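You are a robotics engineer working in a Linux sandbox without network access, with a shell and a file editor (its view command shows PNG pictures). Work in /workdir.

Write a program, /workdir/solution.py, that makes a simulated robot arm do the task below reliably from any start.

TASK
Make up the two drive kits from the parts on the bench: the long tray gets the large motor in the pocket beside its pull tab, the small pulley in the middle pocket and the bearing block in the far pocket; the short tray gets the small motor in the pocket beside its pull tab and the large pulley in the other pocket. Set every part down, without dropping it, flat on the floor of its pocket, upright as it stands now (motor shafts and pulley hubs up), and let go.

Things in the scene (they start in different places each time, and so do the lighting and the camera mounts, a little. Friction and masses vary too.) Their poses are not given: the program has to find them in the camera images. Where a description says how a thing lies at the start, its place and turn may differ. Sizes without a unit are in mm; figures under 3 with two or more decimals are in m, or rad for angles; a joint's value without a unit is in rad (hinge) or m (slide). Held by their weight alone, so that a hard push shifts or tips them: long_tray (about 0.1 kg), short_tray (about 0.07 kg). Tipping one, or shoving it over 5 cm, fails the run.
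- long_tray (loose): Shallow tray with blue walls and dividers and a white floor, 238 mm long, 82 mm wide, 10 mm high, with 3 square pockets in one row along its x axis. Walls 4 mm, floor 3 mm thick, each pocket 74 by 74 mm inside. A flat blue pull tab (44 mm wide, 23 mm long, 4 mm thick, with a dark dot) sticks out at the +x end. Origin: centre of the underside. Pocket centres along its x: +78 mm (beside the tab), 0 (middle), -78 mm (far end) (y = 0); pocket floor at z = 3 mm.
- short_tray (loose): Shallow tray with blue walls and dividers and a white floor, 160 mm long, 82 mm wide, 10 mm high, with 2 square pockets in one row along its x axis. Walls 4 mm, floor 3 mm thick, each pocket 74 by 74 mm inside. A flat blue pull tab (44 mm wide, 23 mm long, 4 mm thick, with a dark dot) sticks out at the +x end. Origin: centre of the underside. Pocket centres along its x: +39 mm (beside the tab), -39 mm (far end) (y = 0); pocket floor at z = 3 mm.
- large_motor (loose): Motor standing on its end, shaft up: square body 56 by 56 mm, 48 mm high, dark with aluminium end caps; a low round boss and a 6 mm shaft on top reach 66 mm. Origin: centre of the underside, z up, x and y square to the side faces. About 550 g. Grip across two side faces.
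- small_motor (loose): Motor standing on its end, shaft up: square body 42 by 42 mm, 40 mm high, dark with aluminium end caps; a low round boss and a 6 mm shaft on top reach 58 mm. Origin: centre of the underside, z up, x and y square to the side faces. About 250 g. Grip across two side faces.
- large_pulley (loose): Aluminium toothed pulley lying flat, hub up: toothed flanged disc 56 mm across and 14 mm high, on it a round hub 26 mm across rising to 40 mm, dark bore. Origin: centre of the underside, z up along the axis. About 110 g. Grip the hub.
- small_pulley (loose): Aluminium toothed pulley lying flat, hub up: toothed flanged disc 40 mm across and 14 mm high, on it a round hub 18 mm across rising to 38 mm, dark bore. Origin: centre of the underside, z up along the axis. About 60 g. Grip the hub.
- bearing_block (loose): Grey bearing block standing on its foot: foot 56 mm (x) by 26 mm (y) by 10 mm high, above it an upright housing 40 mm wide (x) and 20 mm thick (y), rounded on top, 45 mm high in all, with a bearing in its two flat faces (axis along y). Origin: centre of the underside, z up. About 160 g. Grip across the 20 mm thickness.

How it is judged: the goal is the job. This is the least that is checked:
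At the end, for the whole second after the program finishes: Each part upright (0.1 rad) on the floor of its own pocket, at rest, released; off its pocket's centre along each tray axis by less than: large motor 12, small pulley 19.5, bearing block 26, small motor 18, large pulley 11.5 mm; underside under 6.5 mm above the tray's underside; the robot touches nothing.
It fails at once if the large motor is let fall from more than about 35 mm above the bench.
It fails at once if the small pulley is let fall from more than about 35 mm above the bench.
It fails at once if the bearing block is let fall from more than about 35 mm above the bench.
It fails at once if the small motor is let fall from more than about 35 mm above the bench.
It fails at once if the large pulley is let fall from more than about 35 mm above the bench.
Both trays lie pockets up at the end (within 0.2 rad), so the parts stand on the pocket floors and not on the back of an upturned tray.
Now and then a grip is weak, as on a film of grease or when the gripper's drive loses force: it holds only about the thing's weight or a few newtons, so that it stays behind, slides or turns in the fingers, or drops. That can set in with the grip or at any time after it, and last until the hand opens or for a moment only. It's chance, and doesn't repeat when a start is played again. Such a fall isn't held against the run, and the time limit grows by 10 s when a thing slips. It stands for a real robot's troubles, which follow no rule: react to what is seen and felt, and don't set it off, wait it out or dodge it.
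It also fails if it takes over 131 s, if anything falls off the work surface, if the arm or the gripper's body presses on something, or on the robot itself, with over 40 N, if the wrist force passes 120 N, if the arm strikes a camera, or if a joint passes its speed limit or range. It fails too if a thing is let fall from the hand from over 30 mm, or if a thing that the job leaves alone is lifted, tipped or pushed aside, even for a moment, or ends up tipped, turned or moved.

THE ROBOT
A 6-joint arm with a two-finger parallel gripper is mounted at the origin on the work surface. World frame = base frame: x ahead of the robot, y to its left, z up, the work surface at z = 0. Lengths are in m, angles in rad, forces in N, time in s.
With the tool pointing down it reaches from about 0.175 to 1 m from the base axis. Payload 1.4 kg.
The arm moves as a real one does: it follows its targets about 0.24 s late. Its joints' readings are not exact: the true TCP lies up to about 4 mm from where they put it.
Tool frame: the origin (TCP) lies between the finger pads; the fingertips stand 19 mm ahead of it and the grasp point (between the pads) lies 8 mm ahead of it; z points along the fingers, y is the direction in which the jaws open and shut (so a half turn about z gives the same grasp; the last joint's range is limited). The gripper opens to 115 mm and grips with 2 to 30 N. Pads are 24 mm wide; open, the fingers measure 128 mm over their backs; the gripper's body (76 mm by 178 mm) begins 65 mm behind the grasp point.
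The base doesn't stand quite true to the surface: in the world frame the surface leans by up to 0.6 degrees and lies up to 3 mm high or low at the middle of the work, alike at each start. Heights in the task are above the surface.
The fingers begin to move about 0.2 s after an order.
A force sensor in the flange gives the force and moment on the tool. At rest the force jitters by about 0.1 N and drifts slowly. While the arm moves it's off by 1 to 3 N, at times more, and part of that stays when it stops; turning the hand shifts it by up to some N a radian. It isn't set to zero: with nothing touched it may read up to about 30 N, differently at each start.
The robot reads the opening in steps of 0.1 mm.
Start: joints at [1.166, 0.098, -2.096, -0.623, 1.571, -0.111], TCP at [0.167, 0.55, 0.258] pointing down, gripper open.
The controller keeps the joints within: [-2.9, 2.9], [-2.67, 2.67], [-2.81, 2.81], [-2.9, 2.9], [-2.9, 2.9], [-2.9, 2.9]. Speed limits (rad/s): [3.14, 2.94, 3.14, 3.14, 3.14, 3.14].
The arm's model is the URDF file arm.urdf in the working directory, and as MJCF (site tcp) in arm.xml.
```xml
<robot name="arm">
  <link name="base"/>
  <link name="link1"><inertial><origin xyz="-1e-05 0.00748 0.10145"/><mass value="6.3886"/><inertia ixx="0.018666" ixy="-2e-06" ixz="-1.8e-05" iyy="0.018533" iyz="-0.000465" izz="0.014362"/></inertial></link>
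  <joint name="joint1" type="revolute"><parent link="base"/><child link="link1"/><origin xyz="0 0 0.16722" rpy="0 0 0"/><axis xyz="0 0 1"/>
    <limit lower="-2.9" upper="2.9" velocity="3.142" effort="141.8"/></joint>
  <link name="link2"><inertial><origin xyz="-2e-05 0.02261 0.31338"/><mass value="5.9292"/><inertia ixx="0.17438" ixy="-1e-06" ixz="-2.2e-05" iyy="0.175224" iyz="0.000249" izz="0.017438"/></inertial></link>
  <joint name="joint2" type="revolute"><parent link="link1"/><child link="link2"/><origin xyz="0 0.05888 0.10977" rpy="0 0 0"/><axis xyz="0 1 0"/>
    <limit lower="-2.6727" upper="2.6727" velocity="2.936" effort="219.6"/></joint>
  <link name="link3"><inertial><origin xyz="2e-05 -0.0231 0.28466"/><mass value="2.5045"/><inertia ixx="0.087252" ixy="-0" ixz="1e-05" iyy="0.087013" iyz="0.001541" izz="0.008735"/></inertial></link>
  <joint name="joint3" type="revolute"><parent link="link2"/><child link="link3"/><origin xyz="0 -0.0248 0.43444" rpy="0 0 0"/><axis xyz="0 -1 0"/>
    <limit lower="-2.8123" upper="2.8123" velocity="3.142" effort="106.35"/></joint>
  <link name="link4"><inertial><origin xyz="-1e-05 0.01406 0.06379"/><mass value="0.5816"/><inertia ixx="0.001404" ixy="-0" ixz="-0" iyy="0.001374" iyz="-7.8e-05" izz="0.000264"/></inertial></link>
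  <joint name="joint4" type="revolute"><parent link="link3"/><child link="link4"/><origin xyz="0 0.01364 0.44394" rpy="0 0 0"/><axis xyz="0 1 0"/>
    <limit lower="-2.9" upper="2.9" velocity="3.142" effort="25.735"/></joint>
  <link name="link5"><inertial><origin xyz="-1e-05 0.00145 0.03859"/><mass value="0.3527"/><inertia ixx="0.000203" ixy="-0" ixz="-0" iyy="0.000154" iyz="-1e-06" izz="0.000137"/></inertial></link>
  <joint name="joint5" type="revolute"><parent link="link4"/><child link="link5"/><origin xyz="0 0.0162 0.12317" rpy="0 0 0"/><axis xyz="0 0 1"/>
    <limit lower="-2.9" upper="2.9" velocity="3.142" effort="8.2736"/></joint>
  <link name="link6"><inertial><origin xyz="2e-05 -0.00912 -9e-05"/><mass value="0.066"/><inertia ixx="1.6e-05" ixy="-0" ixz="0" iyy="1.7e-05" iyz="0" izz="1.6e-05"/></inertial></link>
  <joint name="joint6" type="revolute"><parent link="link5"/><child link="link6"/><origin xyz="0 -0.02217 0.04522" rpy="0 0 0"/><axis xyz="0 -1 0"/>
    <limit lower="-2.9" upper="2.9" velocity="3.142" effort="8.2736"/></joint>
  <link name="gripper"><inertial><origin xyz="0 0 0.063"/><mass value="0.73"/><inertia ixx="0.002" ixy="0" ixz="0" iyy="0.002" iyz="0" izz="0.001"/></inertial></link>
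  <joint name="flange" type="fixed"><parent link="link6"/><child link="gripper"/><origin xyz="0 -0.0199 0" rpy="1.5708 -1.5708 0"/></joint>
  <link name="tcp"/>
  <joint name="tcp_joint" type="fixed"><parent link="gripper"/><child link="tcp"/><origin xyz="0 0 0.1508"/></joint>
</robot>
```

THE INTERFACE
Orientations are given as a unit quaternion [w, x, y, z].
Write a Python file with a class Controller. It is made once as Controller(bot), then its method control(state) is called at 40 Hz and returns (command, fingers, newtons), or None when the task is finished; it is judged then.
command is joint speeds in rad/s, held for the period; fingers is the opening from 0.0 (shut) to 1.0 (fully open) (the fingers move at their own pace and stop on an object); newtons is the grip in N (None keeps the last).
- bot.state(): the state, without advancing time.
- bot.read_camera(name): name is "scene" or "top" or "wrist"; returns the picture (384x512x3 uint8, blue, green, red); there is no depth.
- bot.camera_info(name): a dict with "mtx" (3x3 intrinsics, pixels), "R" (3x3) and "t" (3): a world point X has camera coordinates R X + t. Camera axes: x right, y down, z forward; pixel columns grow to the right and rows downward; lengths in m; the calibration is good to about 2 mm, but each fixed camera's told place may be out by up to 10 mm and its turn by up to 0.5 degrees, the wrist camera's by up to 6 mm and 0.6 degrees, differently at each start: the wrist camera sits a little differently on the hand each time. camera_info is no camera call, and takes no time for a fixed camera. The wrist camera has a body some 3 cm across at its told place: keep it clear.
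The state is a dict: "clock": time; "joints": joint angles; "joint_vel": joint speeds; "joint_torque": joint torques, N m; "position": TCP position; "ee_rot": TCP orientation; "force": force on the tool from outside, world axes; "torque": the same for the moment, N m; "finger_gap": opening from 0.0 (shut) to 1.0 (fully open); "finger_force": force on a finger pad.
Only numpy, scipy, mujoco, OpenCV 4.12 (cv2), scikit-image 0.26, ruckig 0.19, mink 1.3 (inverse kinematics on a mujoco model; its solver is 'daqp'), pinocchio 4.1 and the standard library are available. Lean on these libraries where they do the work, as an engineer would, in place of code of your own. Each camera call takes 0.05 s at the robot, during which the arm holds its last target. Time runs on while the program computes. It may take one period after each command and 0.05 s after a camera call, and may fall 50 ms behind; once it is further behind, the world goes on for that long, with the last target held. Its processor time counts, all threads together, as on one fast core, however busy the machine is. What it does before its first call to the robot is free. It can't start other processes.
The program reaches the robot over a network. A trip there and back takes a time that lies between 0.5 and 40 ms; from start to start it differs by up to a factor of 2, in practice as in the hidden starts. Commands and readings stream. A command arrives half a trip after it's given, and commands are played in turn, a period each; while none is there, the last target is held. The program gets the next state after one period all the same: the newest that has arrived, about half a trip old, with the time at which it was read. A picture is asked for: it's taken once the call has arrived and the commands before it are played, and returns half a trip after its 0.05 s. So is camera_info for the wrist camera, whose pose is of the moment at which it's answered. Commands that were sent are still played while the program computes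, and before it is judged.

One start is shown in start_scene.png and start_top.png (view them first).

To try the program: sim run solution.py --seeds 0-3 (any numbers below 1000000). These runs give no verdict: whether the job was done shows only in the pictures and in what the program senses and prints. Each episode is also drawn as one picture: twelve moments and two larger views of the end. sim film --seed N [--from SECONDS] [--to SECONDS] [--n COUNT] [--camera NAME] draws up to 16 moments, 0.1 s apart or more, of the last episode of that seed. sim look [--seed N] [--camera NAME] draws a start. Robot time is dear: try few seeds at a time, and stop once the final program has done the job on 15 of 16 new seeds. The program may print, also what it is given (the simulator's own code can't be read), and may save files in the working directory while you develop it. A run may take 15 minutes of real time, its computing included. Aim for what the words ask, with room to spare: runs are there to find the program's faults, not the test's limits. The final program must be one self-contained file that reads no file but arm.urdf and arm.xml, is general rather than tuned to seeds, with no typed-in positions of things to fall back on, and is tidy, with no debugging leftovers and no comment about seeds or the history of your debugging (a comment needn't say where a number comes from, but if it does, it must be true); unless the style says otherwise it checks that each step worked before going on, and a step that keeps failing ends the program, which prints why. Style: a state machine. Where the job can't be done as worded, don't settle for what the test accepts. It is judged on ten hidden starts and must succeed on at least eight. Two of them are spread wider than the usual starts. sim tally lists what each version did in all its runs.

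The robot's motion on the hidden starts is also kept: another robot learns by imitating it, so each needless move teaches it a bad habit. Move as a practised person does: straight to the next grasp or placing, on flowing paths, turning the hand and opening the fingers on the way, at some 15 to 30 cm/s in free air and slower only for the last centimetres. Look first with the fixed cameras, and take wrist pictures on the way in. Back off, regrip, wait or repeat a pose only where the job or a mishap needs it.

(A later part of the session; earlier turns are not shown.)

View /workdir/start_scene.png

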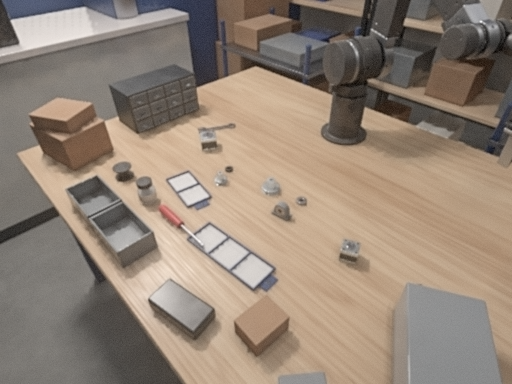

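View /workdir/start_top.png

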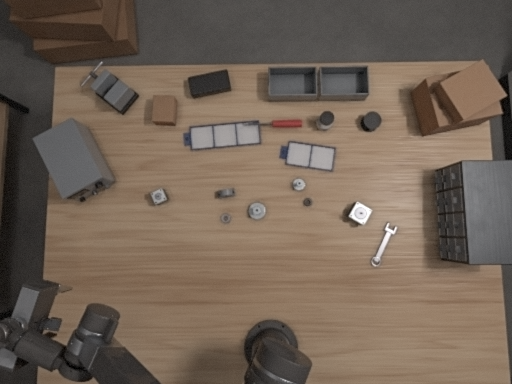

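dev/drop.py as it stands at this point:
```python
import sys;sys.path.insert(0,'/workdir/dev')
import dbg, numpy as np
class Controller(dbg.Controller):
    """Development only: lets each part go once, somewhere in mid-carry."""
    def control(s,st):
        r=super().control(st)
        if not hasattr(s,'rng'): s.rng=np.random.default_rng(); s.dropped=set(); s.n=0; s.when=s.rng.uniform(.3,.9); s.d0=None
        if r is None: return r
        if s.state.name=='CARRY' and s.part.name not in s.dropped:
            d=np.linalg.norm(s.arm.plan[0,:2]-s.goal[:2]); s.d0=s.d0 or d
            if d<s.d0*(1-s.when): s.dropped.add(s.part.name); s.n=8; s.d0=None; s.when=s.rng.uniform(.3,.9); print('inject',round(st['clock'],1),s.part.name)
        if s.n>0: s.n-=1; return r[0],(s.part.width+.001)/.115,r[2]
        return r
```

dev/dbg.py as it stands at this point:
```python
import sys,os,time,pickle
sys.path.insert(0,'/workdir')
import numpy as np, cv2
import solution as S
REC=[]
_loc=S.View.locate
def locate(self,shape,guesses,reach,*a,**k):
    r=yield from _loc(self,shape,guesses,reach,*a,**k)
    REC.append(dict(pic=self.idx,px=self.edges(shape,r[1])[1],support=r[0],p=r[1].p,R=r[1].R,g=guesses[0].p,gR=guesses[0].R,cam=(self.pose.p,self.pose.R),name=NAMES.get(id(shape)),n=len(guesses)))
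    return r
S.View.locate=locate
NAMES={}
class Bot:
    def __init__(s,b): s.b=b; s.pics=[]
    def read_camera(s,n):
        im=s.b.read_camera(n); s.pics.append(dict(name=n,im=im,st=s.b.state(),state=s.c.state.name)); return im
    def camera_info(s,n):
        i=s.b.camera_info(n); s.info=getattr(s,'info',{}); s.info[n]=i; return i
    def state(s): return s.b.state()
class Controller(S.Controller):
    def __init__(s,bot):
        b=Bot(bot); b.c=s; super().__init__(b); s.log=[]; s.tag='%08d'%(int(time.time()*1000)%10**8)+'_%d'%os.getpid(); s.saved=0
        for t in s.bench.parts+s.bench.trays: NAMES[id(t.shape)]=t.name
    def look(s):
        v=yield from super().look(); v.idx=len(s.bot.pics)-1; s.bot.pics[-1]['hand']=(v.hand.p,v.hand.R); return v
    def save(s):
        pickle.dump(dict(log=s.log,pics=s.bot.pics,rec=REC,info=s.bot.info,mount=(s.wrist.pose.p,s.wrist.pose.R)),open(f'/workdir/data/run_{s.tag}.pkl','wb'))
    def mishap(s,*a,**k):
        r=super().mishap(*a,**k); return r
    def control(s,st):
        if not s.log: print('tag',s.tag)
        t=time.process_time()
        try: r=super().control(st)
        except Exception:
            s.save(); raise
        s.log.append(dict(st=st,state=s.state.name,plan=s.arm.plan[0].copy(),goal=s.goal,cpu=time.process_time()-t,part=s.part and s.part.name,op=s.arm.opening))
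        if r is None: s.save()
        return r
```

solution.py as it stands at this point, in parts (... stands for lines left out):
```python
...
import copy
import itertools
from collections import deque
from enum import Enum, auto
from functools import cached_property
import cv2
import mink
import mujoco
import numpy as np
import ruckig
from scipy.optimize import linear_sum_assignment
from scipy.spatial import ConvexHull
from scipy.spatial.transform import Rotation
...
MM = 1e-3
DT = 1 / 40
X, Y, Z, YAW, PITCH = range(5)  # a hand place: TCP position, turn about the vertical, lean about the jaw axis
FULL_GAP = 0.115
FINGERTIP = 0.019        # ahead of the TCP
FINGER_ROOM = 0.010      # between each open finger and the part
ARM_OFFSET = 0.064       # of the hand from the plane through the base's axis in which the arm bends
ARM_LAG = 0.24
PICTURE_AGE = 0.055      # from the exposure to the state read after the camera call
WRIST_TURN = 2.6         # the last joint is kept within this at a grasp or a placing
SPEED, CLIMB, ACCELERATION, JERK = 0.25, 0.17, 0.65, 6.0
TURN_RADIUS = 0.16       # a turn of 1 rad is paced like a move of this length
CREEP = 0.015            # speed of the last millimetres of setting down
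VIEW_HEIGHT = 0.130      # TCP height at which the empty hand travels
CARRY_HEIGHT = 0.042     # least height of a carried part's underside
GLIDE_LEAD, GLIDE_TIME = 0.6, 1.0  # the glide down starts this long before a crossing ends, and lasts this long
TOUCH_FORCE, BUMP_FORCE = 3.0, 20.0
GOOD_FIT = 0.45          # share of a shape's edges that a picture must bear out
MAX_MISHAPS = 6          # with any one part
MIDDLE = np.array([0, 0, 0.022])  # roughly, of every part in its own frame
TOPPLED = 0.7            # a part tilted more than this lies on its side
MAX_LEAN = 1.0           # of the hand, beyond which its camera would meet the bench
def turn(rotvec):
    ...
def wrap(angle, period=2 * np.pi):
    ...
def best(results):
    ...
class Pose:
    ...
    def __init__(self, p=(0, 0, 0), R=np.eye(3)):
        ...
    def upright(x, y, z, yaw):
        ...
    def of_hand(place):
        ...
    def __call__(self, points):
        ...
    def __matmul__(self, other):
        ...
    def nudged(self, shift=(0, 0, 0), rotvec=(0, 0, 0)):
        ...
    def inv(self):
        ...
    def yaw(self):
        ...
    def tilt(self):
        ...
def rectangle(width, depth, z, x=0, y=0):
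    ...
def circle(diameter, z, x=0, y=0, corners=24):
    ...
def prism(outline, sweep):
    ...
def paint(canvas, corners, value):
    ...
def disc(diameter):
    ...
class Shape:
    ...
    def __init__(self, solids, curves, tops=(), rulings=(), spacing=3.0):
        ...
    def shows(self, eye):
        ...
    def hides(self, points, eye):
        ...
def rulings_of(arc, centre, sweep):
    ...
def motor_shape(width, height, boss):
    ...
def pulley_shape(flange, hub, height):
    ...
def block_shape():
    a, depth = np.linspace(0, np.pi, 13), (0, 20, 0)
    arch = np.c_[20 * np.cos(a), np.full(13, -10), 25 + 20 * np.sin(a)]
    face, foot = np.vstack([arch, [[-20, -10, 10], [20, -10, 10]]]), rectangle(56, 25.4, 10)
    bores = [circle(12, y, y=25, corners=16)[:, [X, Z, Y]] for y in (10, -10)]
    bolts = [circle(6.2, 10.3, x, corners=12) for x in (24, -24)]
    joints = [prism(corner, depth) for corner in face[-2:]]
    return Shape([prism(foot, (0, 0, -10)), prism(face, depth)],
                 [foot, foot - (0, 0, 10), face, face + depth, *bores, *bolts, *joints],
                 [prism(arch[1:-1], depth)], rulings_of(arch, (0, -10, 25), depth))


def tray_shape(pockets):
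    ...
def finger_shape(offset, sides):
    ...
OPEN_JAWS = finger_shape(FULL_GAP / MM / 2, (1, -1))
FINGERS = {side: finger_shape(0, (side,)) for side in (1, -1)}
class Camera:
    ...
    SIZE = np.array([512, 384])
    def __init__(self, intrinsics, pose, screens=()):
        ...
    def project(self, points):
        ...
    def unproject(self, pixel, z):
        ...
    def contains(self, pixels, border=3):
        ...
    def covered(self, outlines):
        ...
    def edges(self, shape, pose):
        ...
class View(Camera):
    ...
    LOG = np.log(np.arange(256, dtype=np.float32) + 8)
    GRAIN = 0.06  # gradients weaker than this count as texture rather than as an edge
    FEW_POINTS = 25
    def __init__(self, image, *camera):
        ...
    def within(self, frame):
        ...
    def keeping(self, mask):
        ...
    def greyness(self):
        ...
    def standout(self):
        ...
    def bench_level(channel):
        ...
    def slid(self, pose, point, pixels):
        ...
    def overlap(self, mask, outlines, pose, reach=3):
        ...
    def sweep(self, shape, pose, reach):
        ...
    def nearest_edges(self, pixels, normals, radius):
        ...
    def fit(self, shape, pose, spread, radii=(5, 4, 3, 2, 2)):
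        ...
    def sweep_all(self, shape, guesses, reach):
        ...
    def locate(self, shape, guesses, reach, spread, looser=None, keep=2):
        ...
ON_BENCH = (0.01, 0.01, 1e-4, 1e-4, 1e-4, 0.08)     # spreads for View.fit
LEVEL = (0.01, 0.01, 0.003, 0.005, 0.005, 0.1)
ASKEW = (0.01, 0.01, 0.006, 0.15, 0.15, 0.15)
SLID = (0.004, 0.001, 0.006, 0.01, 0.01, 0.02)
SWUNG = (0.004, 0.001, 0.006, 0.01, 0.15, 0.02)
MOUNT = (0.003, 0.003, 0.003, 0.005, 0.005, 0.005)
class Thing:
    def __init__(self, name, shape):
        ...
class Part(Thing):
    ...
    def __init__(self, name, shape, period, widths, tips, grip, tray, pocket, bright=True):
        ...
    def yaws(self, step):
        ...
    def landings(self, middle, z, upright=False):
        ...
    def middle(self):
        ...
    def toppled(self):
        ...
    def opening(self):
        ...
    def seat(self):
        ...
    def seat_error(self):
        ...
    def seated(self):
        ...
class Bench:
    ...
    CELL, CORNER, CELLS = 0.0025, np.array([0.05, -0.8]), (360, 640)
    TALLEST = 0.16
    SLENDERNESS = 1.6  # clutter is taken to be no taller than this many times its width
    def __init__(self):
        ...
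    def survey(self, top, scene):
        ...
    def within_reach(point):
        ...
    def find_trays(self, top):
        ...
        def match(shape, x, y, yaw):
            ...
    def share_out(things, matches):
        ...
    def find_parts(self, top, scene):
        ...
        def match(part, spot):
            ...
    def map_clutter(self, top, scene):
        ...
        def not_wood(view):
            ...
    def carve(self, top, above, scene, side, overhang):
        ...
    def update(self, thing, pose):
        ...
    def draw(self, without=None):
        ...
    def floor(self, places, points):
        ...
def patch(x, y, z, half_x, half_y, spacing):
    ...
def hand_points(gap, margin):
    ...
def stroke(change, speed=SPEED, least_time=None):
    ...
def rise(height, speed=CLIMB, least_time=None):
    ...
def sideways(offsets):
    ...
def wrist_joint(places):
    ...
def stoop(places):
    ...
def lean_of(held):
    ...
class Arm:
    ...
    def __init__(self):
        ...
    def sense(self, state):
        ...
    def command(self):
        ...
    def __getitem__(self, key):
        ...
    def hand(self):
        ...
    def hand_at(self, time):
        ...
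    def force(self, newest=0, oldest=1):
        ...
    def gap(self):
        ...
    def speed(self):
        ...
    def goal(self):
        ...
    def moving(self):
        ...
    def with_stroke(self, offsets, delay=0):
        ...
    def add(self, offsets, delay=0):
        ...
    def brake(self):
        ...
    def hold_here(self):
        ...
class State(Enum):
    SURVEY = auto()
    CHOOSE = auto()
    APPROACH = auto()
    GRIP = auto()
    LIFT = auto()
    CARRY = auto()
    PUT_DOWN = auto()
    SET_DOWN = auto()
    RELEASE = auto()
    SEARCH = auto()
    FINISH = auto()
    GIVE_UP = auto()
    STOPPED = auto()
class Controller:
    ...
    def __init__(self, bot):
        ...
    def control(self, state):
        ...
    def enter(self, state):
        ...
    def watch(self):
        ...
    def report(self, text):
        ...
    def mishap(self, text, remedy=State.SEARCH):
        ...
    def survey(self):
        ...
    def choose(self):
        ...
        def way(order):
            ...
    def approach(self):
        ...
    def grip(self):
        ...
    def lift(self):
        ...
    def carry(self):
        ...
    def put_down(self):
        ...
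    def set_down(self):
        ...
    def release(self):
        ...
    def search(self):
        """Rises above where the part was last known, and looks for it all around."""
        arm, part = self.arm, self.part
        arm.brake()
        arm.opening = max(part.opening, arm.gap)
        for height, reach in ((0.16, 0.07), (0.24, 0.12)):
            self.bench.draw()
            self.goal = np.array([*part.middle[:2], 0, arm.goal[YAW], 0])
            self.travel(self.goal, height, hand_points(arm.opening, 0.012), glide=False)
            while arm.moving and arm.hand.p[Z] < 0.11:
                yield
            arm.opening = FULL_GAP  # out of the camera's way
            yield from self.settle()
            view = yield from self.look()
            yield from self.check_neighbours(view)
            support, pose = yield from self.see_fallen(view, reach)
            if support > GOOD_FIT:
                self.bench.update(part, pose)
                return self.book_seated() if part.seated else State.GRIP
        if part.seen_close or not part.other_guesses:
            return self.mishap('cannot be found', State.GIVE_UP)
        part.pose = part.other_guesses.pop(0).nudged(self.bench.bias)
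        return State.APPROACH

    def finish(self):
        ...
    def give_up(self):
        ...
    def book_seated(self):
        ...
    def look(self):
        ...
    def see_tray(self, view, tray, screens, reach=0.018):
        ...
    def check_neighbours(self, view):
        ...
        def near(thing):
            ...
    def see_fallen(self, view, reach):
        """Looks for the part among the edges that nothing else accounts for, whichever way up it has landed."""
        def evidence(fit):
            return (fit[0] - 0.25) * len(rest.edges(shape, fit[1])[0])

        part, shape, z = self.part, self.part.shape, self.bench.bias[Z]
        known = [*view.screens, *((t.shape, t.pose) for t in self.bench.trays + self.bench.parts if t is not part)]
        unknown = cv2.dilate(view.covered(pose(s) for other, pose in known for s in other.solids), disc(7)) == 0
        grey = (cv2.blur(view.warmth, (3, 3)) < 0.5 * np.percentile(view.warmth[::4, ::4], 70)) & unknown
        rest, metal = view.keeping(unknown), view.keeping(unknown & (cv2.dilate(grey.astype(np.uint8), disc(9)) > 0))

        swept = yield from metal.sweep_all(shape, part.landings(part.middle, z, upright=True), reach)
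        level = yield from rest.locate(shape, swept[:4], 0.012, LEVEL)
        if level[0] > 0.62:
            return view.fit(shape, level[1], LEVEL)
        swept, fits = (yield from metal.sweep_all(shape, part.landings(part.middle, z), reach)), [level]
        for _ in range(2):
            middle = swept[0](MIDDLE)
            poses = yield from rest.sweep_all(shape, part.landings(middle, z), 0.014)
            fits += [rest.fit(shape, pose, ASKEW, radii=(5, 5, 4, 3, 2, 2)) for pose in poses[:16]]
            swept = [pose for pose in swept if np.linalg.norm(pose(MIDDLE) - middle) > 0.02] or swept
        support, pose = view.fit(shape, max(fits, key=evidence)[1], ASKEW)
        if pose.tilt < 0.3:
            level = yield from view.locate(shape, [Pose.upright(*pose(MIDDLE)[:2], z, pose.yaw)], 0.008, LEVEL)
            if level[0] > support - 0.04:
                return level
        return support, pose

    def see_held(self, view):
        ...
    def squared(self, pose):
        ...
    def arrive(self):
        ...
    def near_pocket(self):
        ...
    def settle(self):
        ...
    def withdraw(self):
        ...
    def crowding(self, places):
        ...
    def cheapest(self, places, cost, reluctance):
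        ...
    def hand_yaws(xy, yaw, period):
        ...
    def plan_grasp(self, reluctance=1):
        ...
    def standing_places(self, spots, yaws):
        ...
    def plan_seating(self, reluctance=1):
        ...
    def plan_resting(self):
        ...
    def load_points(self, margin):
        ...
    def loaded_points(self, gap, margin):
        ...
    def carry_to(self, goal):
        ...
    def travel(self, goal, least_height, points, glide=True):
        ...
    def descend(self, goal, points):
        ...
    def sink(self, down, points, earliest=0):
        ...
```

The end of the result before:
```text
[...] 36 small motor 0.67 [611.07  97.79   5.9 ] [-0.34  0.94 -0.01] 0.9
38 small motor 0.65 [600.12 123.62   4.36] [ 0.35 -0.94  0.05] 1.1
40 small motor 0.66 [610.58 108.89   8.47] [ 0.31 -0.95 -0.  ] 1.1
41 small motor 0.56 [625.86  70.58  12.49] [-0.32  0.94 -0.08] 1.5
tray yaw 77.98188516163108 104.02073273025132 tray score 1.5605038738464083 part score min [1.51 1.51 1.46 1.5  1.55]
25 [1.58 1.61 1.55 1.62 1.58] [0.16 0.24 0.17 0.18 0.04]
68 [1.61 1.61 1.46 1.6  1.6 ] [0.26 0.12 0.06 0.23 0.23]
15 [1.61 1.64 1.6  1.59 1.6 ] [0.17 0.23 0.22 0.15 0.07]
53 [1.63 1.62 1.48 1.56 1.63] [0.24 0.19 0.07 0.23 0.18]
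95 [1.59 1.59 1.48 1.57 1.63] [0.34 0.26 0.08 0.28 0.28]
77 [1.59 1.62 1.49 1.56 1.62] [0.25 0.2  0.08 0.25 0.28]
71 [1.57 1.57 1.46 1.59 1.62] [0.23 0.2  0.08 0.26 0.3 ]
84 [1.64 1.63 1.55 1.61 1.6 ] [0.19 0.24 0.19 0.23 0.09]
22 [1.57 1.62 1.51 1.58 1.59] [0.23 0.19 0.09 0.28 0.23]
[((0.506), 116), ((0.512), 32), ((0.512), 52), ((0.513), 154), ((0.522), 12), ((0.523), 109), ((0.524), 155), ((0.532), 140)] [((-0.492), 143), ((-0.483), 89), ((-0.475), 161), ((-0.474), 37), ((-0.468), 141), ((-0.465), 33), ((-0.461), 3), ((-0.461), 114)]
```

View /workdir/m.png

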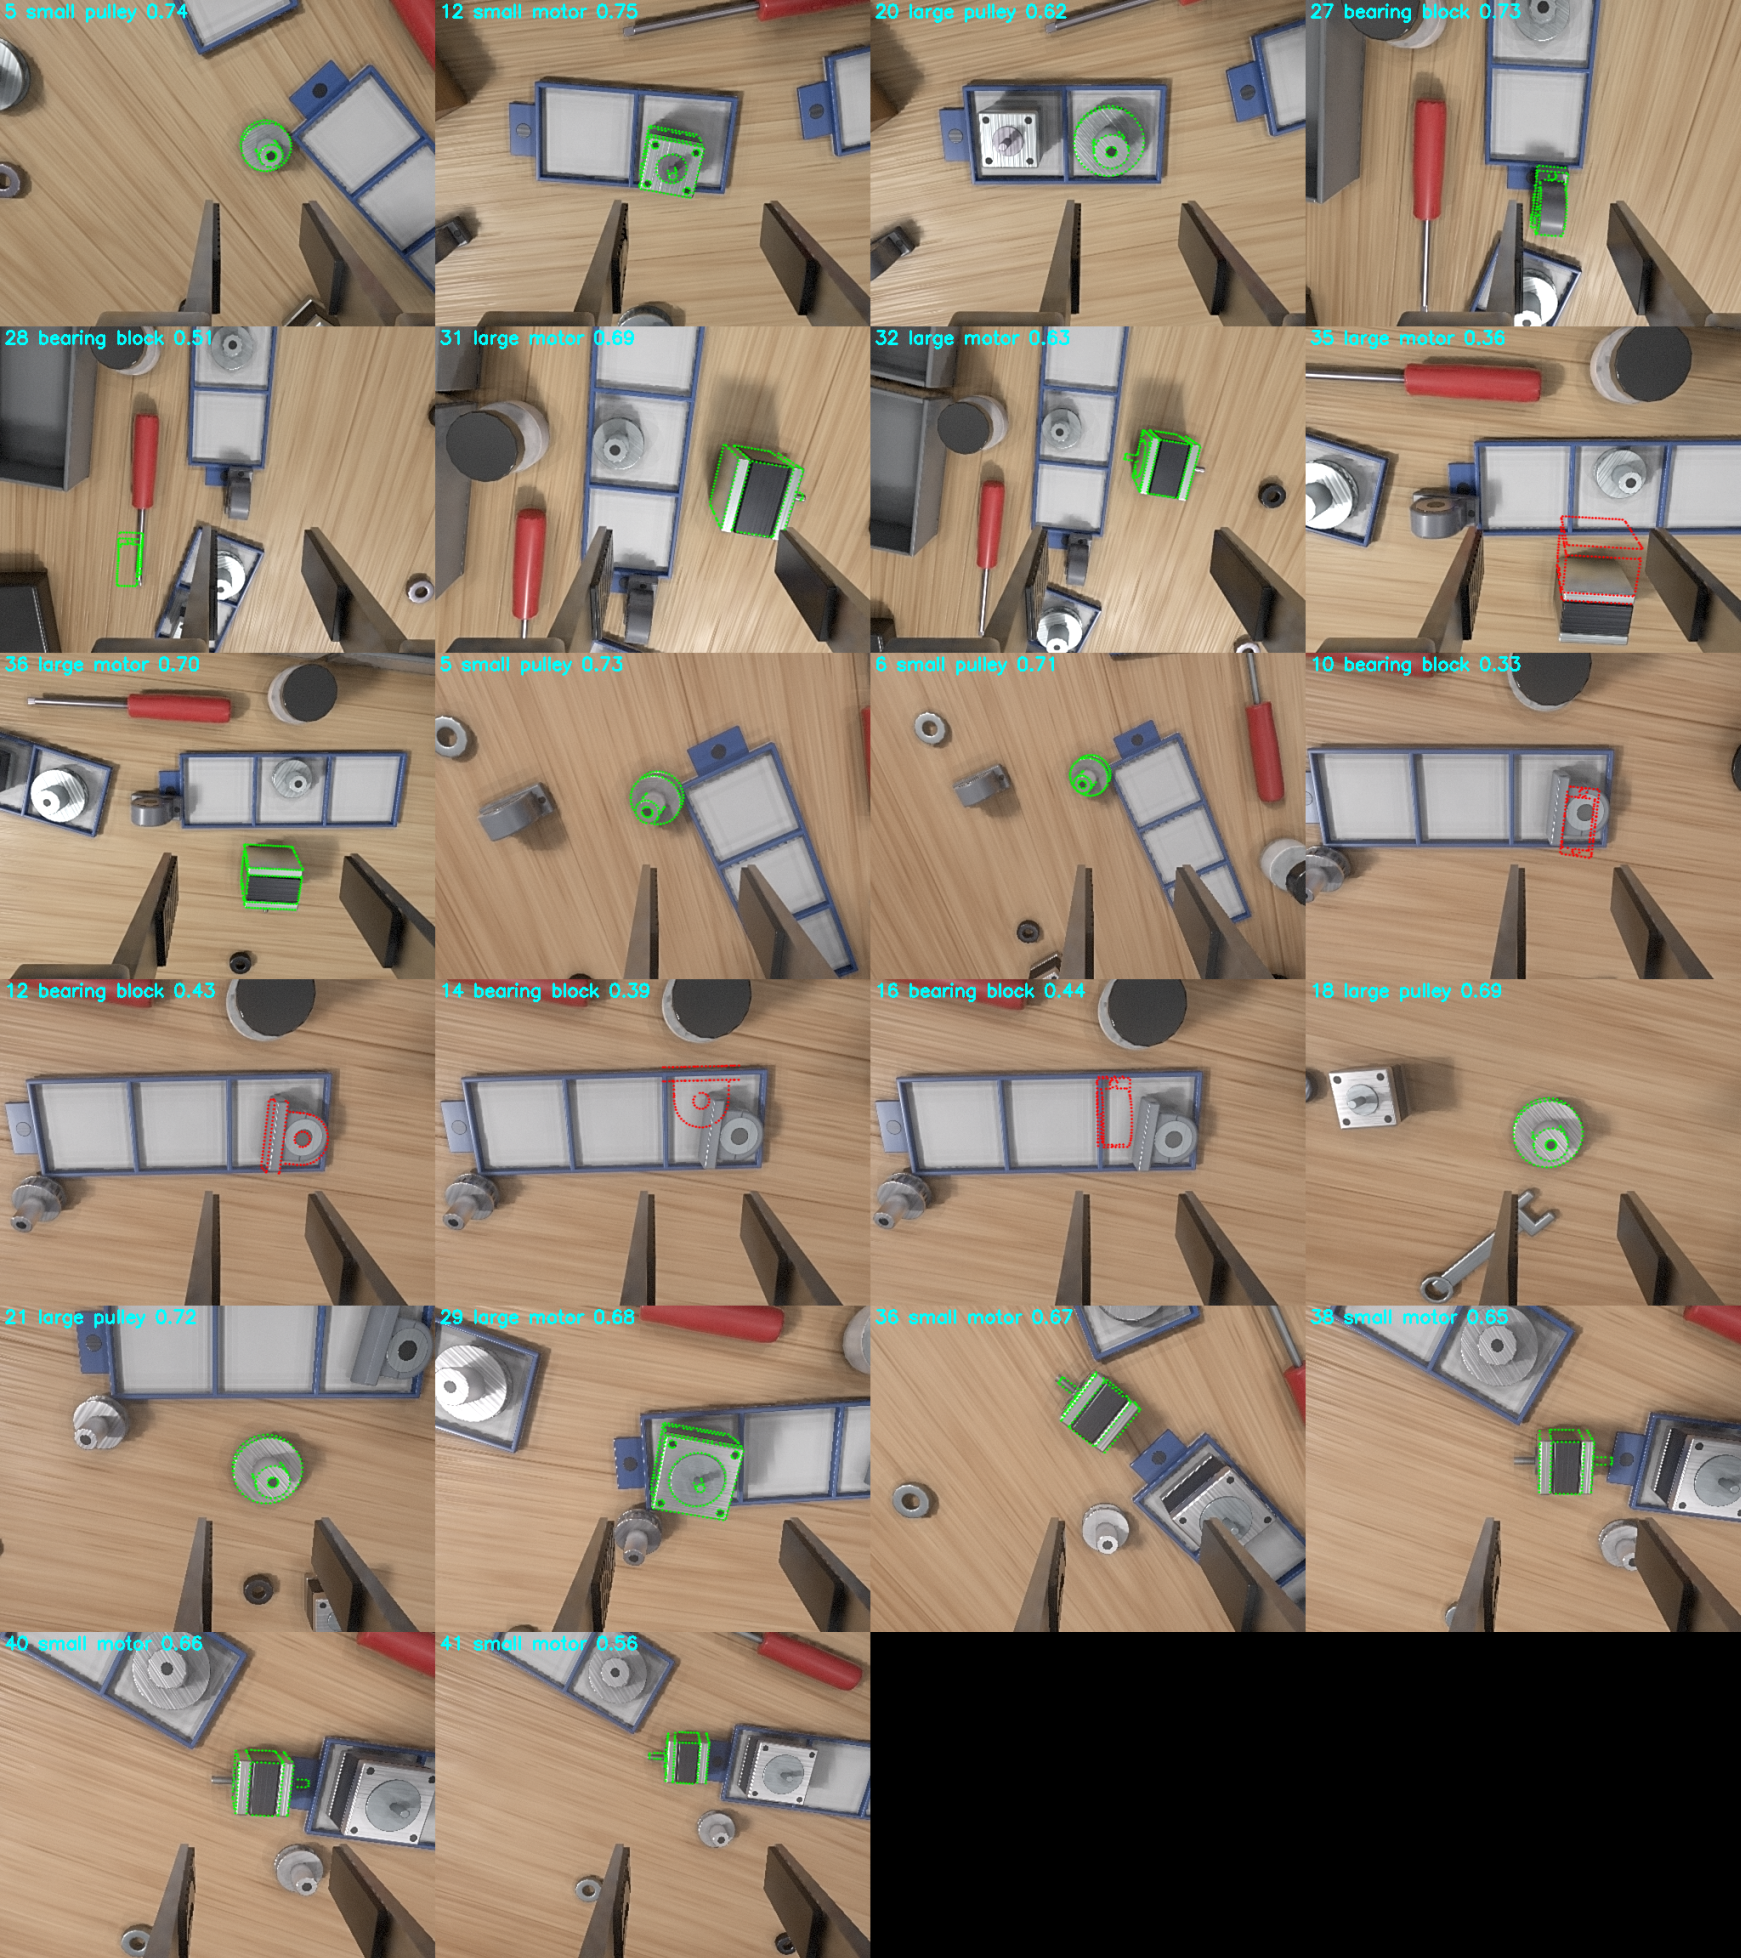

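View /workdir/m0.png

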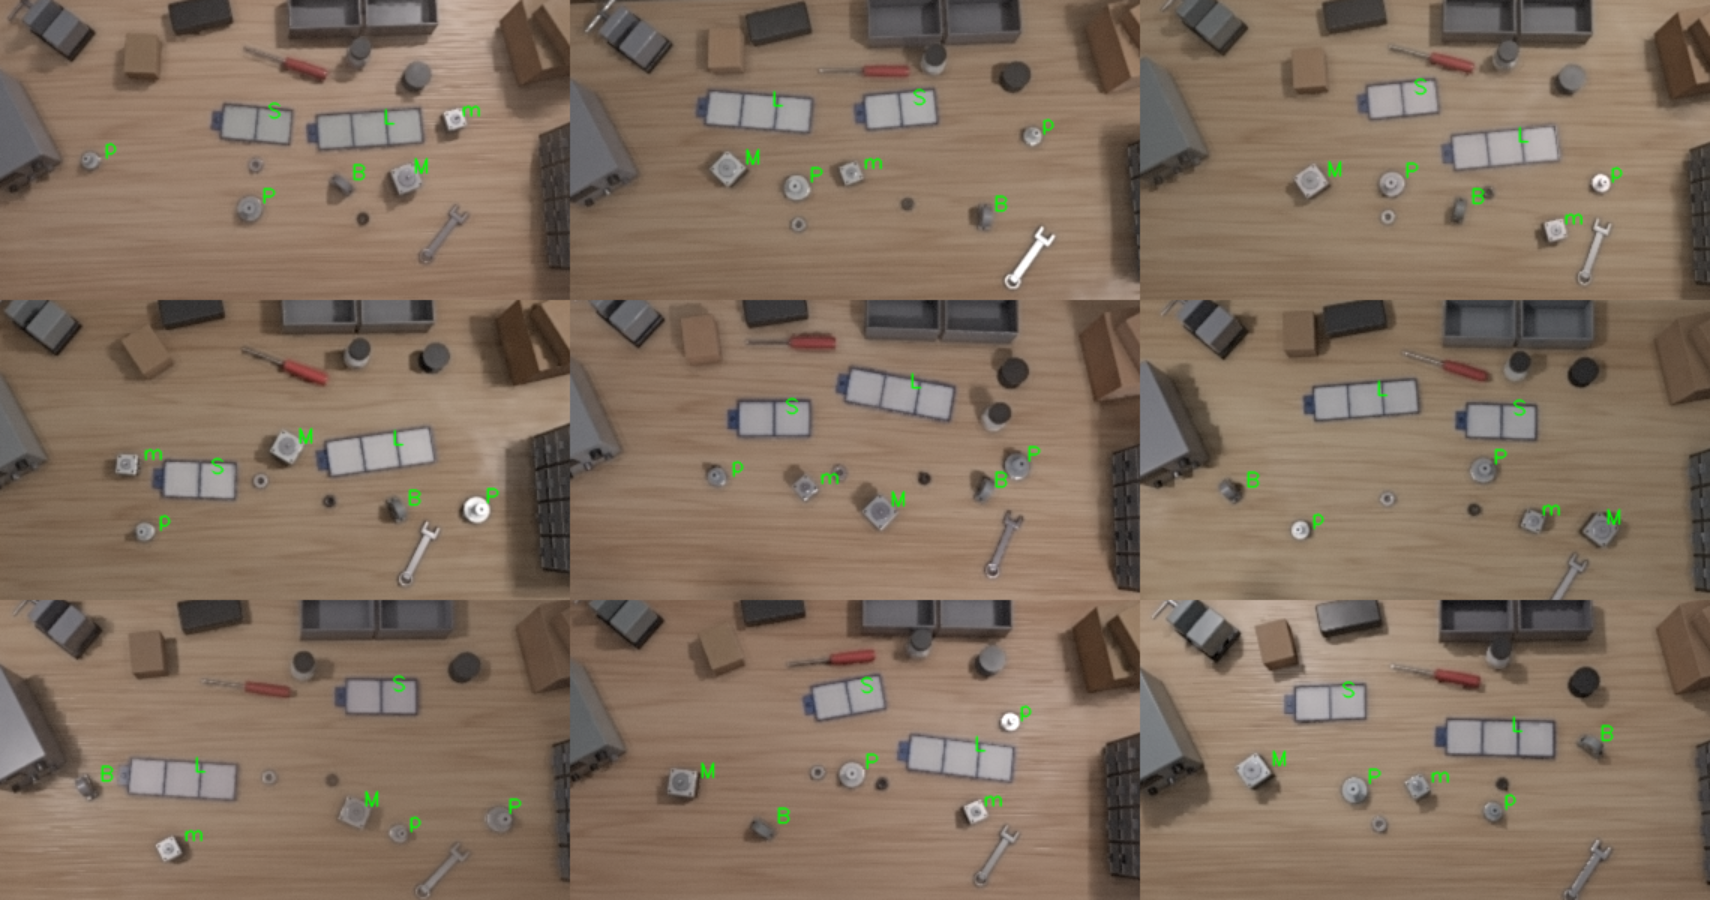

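```bash
cd /workdir; python3 - <<'EOF'
s=open('solution.py').read()
def rep(a,b):
    global s
    assert s.count(a)==1,(s.count(a),a); s=s.replace(a,b)
def between(a,b,new):
    global s
    i=s.index(a);j=s.index(b,i) if b else len(s); s=s[:i]+new+s[j:]
rep('''        def evidence(fit):
            return (fit[0] - 0.25) * len(rest.edges(shape, fit[1])[0])
''','''        def evidence(pose, above=-np.inf):
            points, pixels, normals = rest.edges(shape, pose)
            if len(points) < rest.FEW_POINTS:
                return -np.inf
            gaps, strength = rest.nearest_edges(pixels, normals, 2)
            return np.sum((strength * (np.abs(gaps) < 1.5) - 0.25)[pose.inv(points)[:, Z] > above])
''')
rep('''        swept, fits = (yield from metal.sweep_all(shape, part.landings(part.middle, z), reach)), [level]''','''        swept, fits = (yield from metal.sweep_all(shape, part.landings(part.middle, z), reach)), [level[1]]''')
rep("radii=(5, 5, 4, 3, 2, 2)) for pose in poses[:16]]","radii=(5, 5, 4, 3, 2, 2))[1] for pose in poses[:16]]")
rep('''        support, pose = view.fit(shape, max(fits, key=evidence)[1], ASKEW)
''','''        pose = max(fits, key=evidence)
        if pose.tilt > TOPPLED and part.period == np.pi / 2:  # a lying motor's ends differ only by the shaft
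            flipped = Pose(pose(MIDDLE), turn((0, 0, np.pi)) @ pose.R) @ Pose(-MIDDLE)
            flipped = rest.fit(shape, rest.sweep(shape, flipped, 0.008)[1], ASKEW)[1]
            pose = max(pose, flipped, key=lambda end: evidence(end, above=shape.tops[0][0, Z] + 3 * MM))
        support, pose = view.fit(shape, pose, ASKEW)
''')
rep("bores = [circle(12, y, y=25, corners=16)[:, [X, Z, Y]] for y in (10, -10)]","bores = [circle(12, y, y=25, corners=16)[:, [X, Z, Y]] for y in (10, -10)]")
rep('''self.see_fallen(view, reach)
            if support > GOOD_FIT:''','''self.see_fallen(view, reach)
            if support > GOOD_FIT + 0.05:''')
open('solution.py','w').write(s)
d=open('dev/dbg.py').read()
d=d.replace("    def save(s):","""    def see_fallen(s,view,reach):
        r=yield from super().see_fallen(view,reach)
        REC.append(dict(pic=view.idx,px=view.edges(s.part.shape,r[1])[1],support=r[0],p=r[1].p,R=r[1].R,g=s.part.pose.p,gR=s.part.pose.R,cam=(view.pose.p,view.pose.R),name=s.part.name,n=0))
        print('   found %.2f tilt %.2f'%(r[0],r[1].tilt)); return r
    def save(s):""")
open('dev/dbg.py','w').write(d)
EOF
OMP_NUM_THREADS=1 python3 dev/t11.py 16917906 16917903 | grep motor;  sim run dev/drop.py --seeds 5,9,10 | grep -v drawn
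```

```text
12 small motor 0.75 [635.29  93.27  -7.36] [-0. -0.  1.] 1.5
31 large motor 0.7 [ 600.28 -140.82   10.1 ] [-1.   -0.04  0.  ] 1.7
32 large motor 0.73 [ 598.91 -140.39    5.01] [-1.   -0.04  0.01] 2.3
35 large motor 0.36 [ 642.92 -141.57   21.49] [-1.   -0.05 -0.01] 1.8
36 large motor 0.7 [ 602.6  -145.23   17.85] [-1.   -0.04 -0.05] 2.3
29 large motor 0.68 [635.31   7.27  -4.98] [-0. -0.  1.] 1.7
36 small motor 0.65 [610.35 100.59   5.95] [-0.33  0.94  0.03] 1.2
38 small motor 0.6 [613.94  85.06   6.24] [-0.35  0.93 -0.11] 1.3
40 small motor 0.58 [621.24  68.17   6.28] [-0.3   0.95 -0.09] 1.4
41 small motor 0.56 [625.86  70.58  12.49] [-0.32  0.94 -0.08] 1.5
seed 5: ran (55.93 s, 1.34 s of it while the program computed)
  peaks (forces smoothed over 0.04 s; joint_speed as a share of its limit): {'wrist_N': 25.66, 'joint_speed': 0.58}
  printed:
    tag 17802553_21478
    inject 6.0 small pulley
      6.2 s  small pulley: the grip has gone weak
      6.5 s  small pulley: slipped out of the fingers
       found 0.74 tilt 0.00
     12.6 s  small pulley: seated, -1.0 and -2.8 mm off the centre
    inject 16.8 small motor
     17.0 s  small motor: the grip has gone weak
     17.3 s  small motor: slipped out of the fingers
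       found 0.75 tilt 0.00
     23.3 s  small motor: seated, +0.5 and -2.7 mm off the centre
    inject 26.9 large pulley
     27.4 s  large pulley: slipped out of the fingers
       found 0.65 tilt 0.22
     34.6 s  large pulley: seated, -0.1 and -1.8 mm off the centre
     39.4 s  small motor: seated, +0.5 and -2.7 mm off the centre
    inject 44.5 bearing block
     44.9 s  bearing block: slipped out of the fingers
       found 0.39 tilt 0.40
       found 0.38 tilt 1.54
     54.1 s  bearing block: cannot be found
     54.6 s  stopping, the job is not done. bearing block: cannot be found
seed 9: ran (46.3 s, 1.29 s of it while the program computed)
  peaks (forces smoothed over 0.04 s; joint_speed as a share of its limit): {'wrist_N': 10.57, 'joint_speed': 0.24}
  printed:
    tag 17802552_21479
    inject 5.7 small pulley
      5.9 s  small pulley: the grip has gone weak
      6.2 s  small pulley: slipped out of the fingers
       found 0.71 tilt 0.00
     12.2 s  small pulley: seated, -0.4 and -2.7 mm off the centre
    inject 17.3 small motor
     17.7 s  small motor: slipped out of the fingers
       found 0.57 tilt 0.23
     22.7 s  small motor: the fingers closed to 45.3 mm, which is not its width
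       found 0.67 tilt 0.25
     27.9 s  small motor: the fingers closed to 46.6 mm, which is not its width
       found 0.63 tilt 0.19
     33.1 s  small motor: the fingers closed to 47.1 mm, which is not its width
       found 0.63 tilt 0.21
     38.3 s  small motor: the fingers closed to 46.8 mm, which is not its width
       found 0.62 tilt 0.19
     43.6 s  small motor: the fingers closed to 46.9 mm, which is not its width
     45.0 s  stopping, the job is not done. small motor: the fingers closed to 46.9 mm, which is not its width
seed 10: ran (52.68 s, 1.59 s of it while the program computed)
  peaks (forces smoothed over 0.04 s; joint_speed as a share of its limit): {'wrist_N': 12.32, 'joint_speed': 0.29}
  printed:
    tag 17802573_21481
    inject 5.4 bearing block
      5.6 s  bearing block: the grip has gone weak
      5.9 s  bearing block: slipped out of the fingers
       found 0.61 tilt 0.17
     14.8 s  bearing block: does not stand right in its pocket
       found 0.60 tilt 0.00
     19.6 s  bearing block: seated, +1.2 and -3.1 mm off the centre
    inject 23.4 large motor
     23.9 s  large motor: slipped out of the fingers
       found 0.81 tilt 0.17
     28.9 s  large motor: the fingers closed to 58.9 mm, which is not its width
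       found 0.73 tilt 0.15
     34.0 s  large motor: the fingers closed to 60.2 mm, which is not its width
       found 0.72 tilt 0.15
     39.3 s  large motor: the fingers closed to 60.1 mm, which is not its width
       found 0.78 tilt 0.20
     44.7 s  large motor: the fingers closed to 58.8 mm, which is not its width
       found 0.80 tilt 0.19
     50.0 s  large motor: the fingers closed to 58.6 mm, which is not its width
     51.3 s  stopping, the job is not done. large motor: the fingers closed to 58.6 mm, which is not its width
3 run
```

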